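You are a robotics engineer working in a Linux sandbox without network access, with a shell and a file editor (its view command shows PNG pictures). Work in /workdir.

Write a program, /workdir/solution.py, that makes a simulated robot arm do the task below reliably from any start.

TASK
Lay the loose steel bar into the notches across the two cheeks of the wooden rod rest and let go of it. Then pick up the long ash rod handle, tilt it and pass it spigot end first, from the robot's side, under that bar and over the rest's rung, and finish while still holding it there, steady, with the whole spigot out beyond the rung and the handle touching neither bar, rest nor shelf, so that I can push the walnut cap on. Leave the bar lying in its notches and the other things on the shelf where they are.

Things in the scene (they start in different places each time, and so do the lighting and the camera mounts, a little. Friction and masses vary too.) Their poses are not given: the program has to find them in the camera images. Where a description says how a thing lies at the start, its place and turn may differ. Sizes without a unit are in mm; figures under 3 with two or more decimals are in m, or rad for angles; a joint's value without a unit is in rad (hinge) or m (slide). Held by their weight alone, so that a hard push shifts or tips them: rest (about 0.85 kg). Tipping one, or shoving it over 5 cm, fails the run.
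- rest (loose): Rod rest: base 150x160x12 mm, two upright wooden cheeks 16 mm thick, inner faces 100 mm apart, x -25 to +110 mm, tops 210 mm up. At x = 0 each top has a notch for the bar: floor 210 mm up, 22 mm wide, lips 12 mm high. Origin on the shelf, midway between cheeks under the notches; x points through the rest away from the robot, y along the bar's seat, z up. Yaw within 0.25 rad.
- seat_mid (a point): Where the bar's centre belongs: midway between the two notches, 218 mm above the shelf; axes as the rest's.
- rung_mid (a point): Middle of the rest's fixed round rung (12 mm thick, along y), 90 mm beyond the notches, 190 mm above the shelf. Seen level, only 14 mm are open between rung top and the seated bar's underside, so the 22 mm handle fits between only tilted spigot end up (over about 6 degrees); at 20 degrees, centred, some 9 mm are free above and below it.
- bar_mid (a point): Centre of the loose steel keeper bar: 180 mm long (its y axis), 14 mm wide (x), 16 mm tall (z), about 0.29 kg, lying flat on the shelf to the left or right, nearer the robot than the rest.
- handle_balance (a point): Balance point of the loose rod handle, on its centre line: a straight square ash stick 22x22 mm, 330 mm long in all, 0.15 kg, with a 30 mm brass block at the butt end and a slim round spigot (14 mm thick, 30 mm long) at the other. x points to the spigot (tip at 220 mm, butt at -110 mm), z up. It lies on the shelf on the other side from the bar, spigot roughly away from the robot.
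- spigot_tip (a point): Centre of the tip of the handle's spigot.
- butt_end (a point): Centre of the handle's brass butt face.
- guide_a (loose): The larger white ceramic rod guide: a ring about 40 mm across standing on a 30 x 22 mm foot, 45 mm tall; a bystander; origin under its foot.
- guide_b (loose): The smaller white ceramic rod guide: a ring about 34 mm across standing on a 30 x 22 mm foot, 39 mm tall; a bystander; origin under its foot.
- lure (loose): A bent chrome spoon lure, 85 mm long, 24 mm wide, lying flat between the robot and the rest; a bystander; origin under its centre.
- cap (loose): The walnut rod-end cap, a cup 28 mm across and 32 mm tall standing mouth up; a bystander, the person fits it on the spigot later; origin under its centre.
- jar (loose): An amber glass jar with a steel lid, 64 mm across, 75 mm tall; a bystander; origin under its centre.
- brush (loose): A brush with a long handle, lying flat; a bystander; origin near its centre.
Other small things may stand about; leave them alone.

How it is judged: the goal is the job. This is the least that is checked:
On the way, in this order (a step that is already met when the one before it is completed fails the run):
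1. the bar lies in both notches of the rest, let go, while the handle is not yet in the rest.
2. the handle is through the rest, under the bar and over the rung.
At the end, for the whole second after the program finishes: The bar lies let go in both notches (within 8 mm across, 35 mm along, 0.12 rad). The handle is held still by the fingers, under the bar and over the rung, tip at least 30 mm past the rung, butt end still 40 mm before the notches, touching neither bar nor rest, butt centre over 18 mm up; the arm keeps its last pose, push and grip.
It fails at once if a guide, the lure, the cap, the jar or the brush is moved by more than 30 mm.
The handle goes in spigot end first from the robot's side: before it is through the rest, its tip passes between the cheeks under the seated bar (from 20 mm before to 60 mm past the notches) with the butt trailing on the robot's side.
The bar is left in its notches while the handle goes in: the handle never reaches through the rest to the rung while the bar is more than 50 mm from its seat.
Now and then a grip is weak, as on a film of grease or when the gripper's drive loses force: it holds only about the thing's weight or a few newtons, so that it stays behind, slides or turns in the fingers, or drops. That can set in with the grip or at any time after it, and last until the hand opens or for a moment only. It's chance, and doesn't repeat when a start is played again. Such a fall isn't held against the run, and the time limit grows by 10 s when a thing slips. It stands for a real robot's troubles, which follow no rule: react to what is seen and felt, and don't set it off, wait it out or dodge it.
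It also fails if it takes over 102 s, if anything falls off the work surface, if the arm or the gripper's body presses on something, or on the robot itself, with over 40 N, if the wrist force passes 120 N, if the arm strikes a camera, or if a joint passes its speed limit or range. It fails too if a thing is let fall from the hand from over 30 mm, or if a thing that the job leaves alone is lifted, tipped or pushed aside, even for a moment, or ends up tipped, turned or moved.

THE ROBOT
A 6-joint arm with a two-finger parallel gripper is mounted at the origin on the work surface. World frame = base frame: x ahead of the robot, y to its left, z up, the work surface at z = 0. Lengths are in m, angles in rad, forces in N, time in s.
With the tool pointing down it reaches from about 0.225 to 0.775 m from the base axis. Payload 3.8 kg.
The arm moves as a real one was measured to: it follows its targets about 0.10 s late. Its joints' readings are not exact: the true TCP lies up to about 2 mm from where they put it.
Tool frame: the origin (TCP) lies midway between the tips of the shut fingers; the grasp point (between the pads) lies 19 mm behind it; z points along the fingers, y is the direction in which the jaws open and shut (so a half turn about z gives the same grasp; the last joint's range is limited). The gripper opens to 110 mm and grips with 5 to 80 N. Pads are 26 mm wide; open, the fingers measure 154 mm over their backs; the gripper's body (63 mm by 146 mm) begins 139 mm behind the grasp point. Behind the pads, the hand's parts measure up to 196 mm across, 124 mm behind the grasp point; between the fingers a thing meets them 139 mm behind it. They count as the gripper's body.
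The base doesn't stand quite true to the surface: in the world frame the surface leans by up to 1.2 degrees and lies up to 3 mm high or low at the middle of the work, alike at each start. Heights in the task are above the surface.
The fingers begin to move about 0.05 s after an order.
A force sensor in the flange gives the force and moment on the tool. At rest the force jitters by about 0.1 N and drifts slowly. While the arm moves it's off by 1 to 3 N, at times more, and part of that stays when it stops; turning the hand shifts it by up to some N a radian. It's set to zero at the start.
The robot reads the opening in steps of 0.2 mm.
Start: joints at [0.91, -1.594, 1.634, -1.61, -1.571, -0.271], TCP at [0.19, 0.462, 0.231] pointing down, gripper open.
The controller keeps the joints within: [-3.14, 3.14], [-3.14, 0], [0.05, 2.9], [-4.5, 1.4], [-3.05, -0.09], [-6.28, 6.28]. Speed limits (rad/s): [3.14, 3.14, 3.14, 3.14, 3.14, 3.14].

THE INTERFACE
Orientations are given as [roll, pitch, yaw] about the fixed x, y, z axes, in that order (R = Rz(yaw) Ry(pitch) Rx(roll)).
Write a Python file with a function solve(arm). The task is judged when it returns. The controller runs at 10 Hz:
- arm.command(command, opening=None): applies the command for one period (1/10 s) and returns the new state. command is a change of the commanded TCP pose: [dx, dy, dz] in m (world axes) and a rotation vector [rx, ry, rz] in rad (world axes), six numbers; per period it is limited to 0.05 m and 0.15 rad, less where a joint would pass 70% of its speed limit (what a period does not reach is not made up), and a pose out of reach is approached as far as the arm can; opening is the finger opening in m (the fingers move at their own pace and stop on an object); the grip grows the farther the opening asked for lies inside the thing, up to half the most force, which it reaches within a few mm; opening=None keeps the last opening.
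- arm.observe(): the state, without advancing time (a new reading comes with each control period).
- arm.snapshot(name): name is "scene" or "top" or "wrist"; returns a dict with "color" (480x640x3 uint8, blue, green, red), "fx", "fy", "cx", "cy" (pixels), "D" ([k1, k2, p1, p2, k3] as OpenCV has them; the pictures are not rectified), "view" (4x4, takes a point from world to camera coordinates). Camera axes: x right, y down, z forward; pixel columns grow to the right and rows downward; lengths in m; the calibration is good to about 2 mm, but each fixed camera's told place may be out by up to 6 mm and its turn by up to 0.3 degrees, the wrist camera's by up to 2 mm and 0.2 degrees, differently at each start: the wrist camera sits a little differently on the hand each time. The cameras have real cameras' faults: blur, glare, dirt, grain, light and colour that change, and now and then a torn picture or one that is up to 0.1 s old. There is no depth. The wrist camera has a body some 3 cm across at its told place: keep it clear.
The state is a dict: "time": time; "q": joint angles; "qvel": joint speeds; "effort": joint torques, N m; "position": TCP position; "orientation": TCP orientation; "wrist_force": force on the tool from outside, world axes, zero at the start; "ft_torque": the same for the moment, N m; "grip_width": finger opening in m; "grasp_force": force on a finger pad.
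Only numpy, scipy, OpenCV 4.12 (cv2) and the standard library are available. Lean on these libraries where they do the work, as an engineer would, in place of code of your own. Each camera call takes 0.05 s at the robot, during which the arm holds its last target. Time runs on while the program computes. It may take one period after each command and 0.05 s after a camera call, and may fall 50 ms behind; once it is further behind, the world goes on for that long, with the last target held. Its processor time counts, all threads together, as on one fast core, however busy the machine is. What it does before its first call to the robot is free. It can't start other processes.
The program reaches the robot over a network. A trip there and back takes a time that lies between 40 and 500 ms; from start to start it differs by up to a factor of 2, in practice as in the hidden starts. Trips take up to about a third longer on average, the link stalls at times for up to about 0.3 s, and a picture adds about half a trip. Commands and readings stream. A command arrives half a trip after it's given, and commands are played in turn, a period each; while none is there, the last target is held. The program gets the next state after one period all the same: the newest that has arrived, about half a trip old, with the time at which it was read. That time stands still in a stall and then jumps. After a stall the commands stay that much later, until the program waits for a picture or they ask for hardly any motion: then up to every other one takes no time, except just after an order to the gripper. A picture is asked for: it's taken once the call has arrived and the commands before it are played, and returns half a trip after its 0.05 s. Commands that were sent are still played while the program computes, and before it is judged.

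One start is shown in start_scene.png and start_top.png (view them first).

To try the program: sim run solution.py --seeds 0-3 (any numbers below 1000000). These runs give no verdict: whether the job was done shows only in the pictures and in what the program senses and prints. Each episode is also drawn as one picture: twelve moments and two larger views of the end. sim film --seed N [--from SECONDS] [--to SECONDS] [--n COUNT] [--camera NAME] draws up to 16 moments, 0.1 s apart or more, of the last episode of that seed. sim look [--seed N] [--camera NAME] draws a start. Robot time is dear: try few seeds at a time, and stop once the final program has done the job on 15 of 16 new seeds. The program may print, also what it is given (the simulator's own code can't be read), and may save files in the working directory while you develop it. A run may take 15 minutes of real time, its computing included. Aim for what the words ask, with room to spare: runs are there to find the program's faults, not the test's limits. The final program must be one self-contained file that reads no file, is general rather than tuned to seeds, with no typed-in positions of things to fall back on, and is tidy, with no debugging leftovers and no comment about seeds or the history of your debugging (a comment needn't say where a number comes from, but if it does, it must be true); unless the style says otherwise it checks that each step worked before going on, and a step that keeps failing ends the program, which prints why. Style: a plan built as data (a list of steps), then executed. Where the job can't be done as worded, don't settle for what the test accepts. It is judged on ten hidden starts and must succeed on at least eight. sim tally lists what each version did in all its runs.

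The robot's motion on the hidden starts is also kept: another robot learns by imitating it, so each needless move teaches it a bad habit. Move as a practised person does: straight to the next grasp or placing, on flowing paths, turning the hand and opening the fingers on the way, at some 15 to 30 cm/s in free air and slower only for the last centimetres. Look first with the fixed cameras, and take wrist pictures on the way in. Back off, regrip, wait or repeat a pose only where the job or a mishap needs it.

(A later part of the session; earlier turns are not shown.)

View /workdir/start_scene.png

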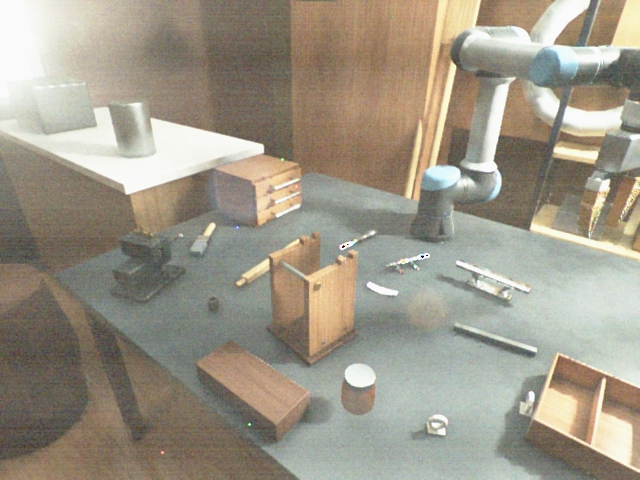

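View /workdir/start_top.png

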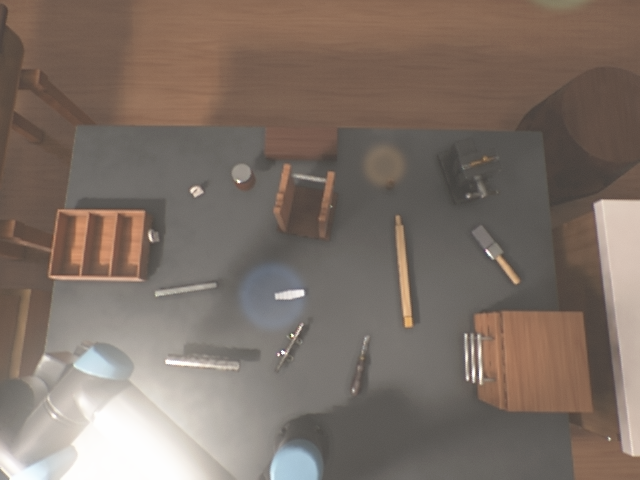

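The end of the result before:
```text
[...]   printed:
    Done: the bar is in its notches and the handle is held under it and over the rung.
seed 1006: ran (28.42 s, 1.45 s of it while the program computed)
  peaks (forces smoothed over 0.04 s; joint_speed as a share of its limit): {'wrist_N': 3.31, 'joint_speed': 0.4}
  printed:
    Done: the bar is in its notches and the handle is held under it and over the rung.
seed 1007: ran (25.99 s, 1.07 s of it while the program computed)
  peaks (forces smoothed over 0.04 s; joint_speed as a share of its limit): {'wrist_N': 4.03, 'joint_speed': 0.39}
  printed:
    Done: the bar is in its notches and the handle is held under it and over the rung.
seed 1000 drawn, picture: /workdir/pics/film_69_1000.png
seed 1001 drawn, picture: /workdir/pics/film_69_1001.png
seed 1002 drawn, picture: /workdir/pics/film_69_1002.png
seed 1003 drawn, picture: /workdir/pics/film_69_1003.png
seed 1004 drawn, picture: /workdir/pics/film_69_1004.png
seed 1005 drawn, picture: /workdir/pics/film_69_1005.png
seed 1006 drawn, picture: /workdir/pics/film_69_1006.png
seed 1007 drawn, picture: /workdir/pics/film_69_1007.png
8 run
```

```bash
cd /workdir; sim run solution.py --seeds 1008-1015 | grep -v drawn; python3 - <<'E'
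import cv2,glob,numpy as np
fs=[glob.glob(f'pics/film_*_{s}.png')[0] for s in range(1000,1016)]
for k,n in((0,'m1.png'),(8,'m2.png')):
    ims=[]
    for f in fs[k:k+8]:
        i=cv2.imread(f); a=np.hstack([i[675:1075,130:500],i[675:1075,640:1180]]); cv2.putText(a,f[-8:-4],(5,390),0,.7,(0,255,0),2); ims.append(a)
    cv2.imwrite(n,np.vstack([np.hstack(ims[i:i+2]) for i in range(0,8,2)]))
E
```

View /workdir/m1.png

View /workdir/m2.png

```text
seed 1008: ran (27.12 s, 1.02 s of it while the program computed)
  peaks (forces smoothed over 0.04 s; joint_speed as a share of its limit): {'wrist_N': 4.68, 'joint_speed': 0.44}
  printed:
    Done: the bar is in its notches and the handle is held under it and over the rung.
seed 1009: ran (27.45 s, 1.21 s of it while the program computed)
  peaks (forces smoothed over 0.04 s; joint_speed as a share of its limit): {'wrist_N': 4.02, 'joint_speed': 0.46}
  printed:
    Done: the bar is in its notches and the handle is held under it and over the rung.
seed 1010: ran (26.63 s, 1.16 s of it while the program computed)
  peaks (forces smoothed over 0.04 s; joint_speed as a share of its limit): {'wrist_N': 3.3, 'joint_speed': 0.43}
  printed:
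    Done: the bar is in its notches and the handle is held under it and over the rung.
seed 1011: ran (29.22 s, 1.22 s of it while the program computed)
  peaks (forces smoothed over 0.04 s; joint_speed as a share of its limit): {'wrist_N': 3.18, 'joint_speed': 0.47}
  printed:
    Done: the bar is in its notches and the handle is held under it and over the rung.
seed 1012: ran (29.62 s, 1.8 s of it while the program computed)
  peaks (forces smoothed over 0.04 s; joint_speed as a share of its limit): {'wrist_N': 4.27, 'joint_speed': 0.44}
  printed:
    Done: the bar is in its notches and the handle is held under it and over the rung.
seed 1013: ran (26.7 s, 1.59 s of it while the program computed)
  peaks (forces smoothed over 0.04 s; joint_speed as a share of its limit): {'wrist_N': 3.45, 'joint_speed': 0.29}
  printed:
    Done: the bar is in its notches and the handle is held under it and over the rung.
seed 1014: ran (25.26 s, 1.12 s of it while the program computed)
  peaks (forces smoothed over 0.04 s; joint_speed as a share of its limit): {'wrist_N': 4.16, 'joint_speed': 0.26}
  printed:
    Done: the bar is in its notches and the handle is held under it and over the rung.
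seed 1015: ran (28.6 s, 1.57 s of it while the program computed)
  peaks (forces smoothed over 0.04 s; joint_speed as a share of its limit): {'wrist_N': 4.72, 'joint_speed': 0.38}
  printed:
    Done: the bar is in its notches and the handle is held under it and over the rung.
8 run
```

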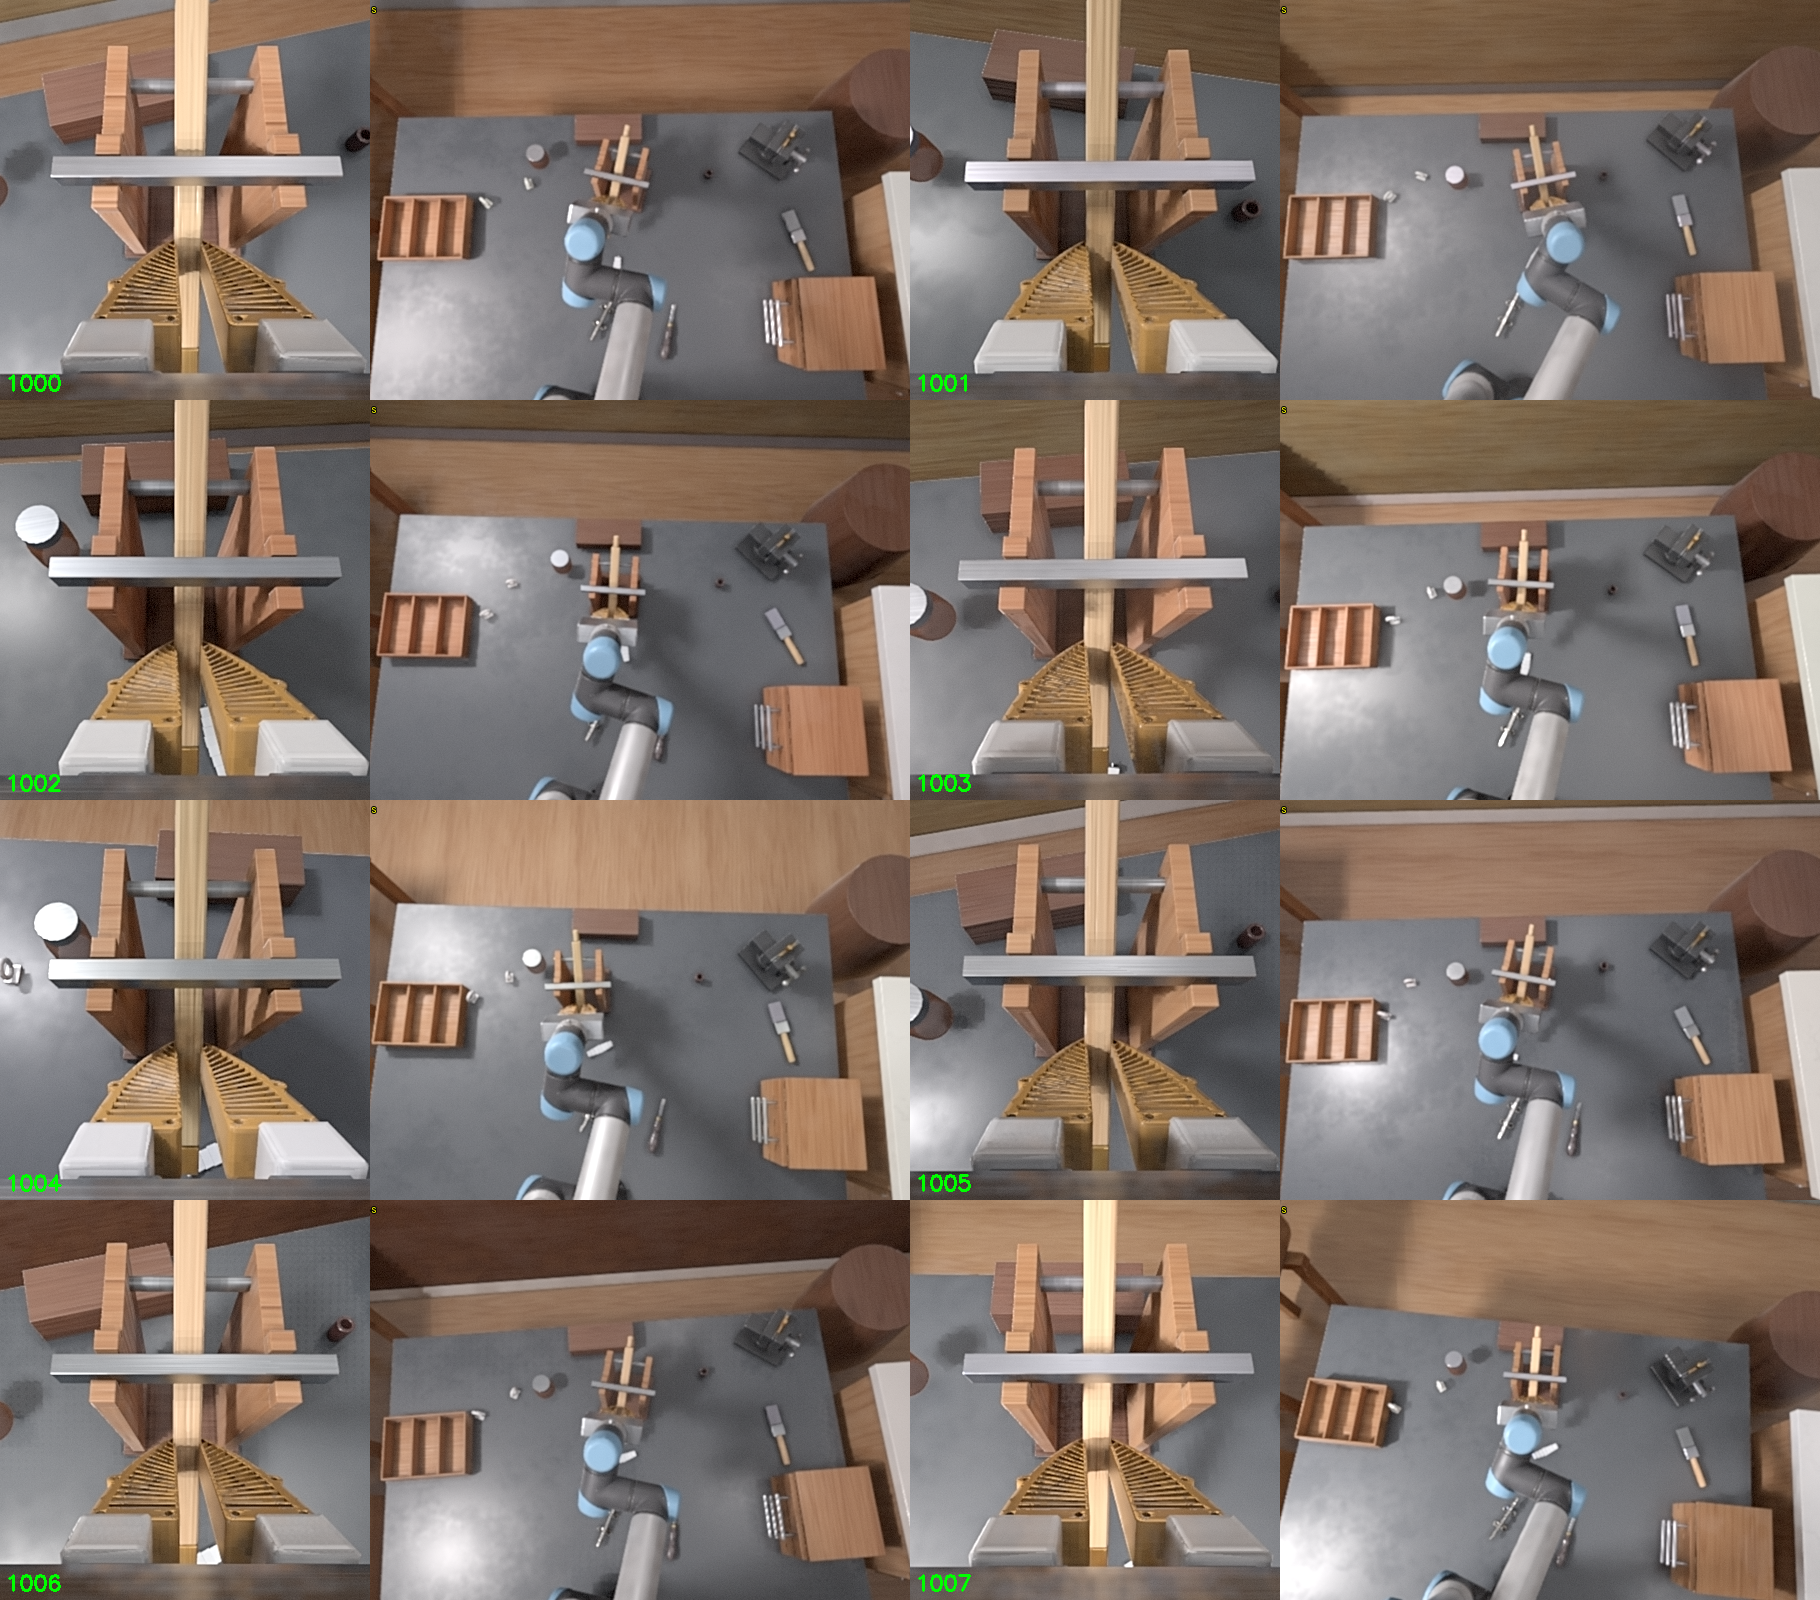

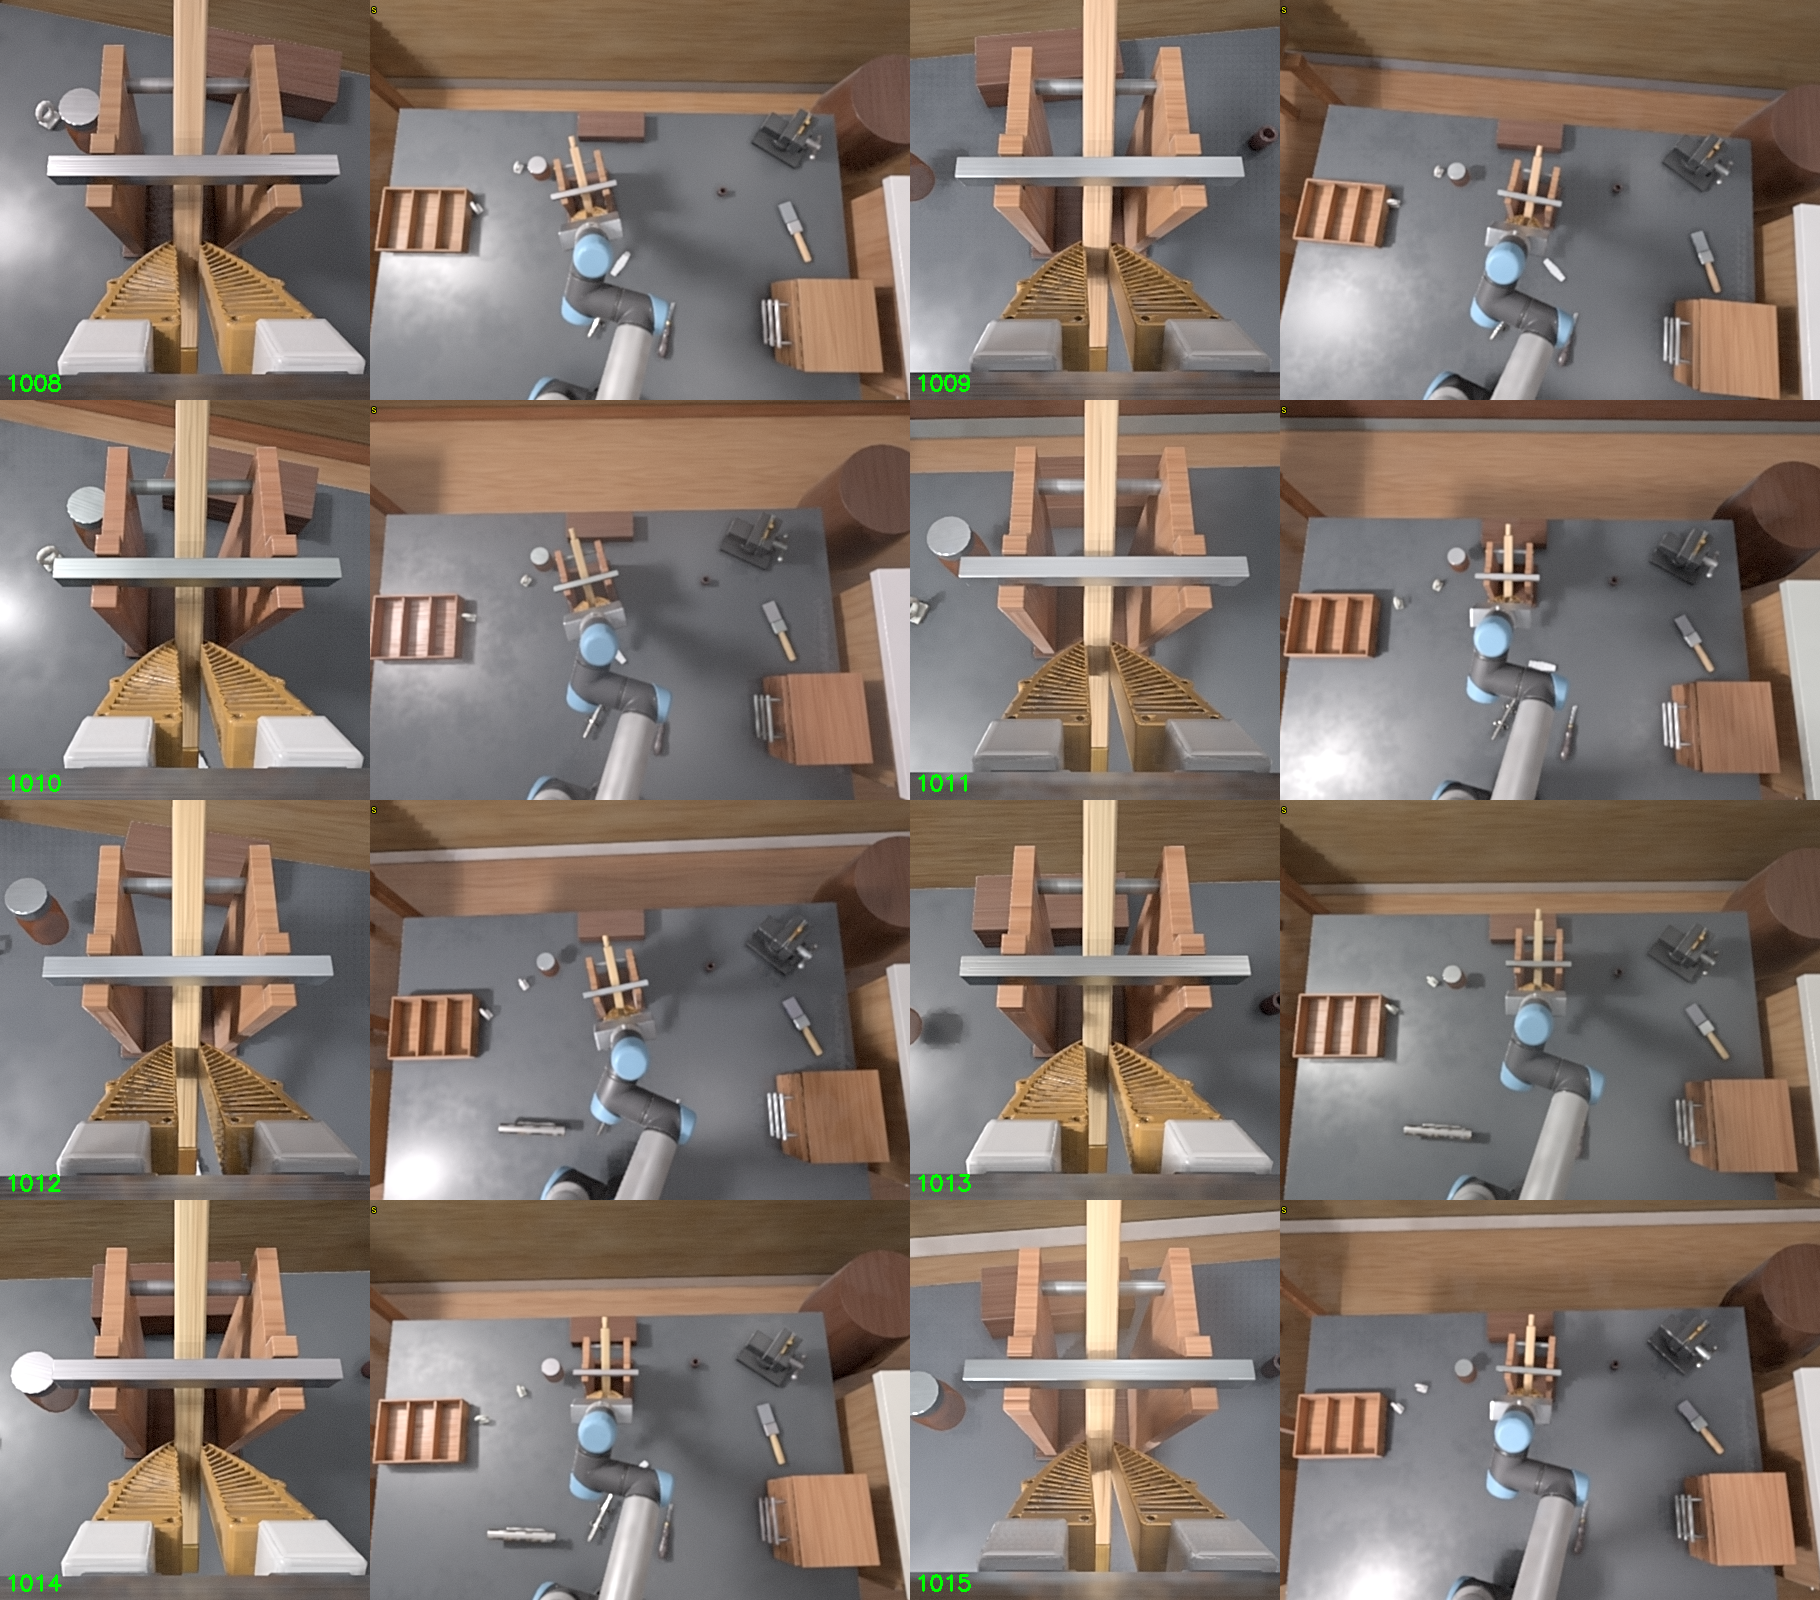

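```bash
cd /workdir; sim tally | tail -32 | cut -c1-170; grep -nE "open\(|pickle|seed|^import|^from" solution.py
```

```text
versions 1-11: 50 runs
version 12, dev/inj_42.py: 1 runs, on seeds 42; peak wrist force 4 N, highest fall 197 mm, largest shift of a thing to be left alone 0 mm
version 13, dev/inj_46.py: 1 runs, on seeds 46; peak wrist force 4 N, highest fall 36 mm, largest shift of a thing to be left alone 0 mm
version 14, dev/inj_47.py: 1 runs, on seeds 47; peak wrist force 4 N, highest fall 42 mm, largest shift of a thing to be left alone 0 mm
version 15, dev/inj_48.py: 1 runs, on seeds 48; peak wrist force 71 N, highest fall 13 mm, largest shift of a thing to be left alone 0 mm
version 16, dev/inj_42.py: 1 runs, on seeds 42; peak wrist force 5 N, highest fall 181 mm, largest shift of a thing to be left alone 0 mm
version 17, dev/inj_48.py: 1 runs, on seeds 48; peak wrist force 51 N, highest fall 13 mm, largest shift of a thing to be left alone 0 mm
version 18, dev/inj_49.py: 1 runs, on seeds 49; peak wrist force 4 N, highest fall 0 mm, largest shift of a thing to be left alone 0 mm
version 19, dev/inj_50.py: 1 runs, on seeds 50; peak wrist force 4 N, highest fall 0 mm, largest shift of a thing to be left alone 0 mm
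version 20, dev/inj_51.py: 1 runs, on seeds 51; peak wrist force 3 N, highest fall 0 mm, largest shift of a thing to be left alone 0 mm
version 21, dev/inj_52.py: 1 runs, on seeds 52; peak wrist force 3 N, highest fall 0 mm, largest shift of a thing to be left alone 0 mm
version 22, dev/inj_53.py: 1 runs, on seeds 53; peak wrist force 4 N, highest fall 0 mm, largest shift of a thing to be left alone 0 mm
version 23, solution.py as it stands: 16 runs, on seeds 1000-1015; peak wrist force 5 N, highest fall 0 mm, largest shift of a thing to be left alone 0 mm
7:import itertools
8:from collections import Counter, namedtuple
9:from dataclasses import dataclass
11:import cv2
12:import numpy as np
13:from numpy.linalg import inv, norm
14:from scipy.spatial.transform import Rotation
```

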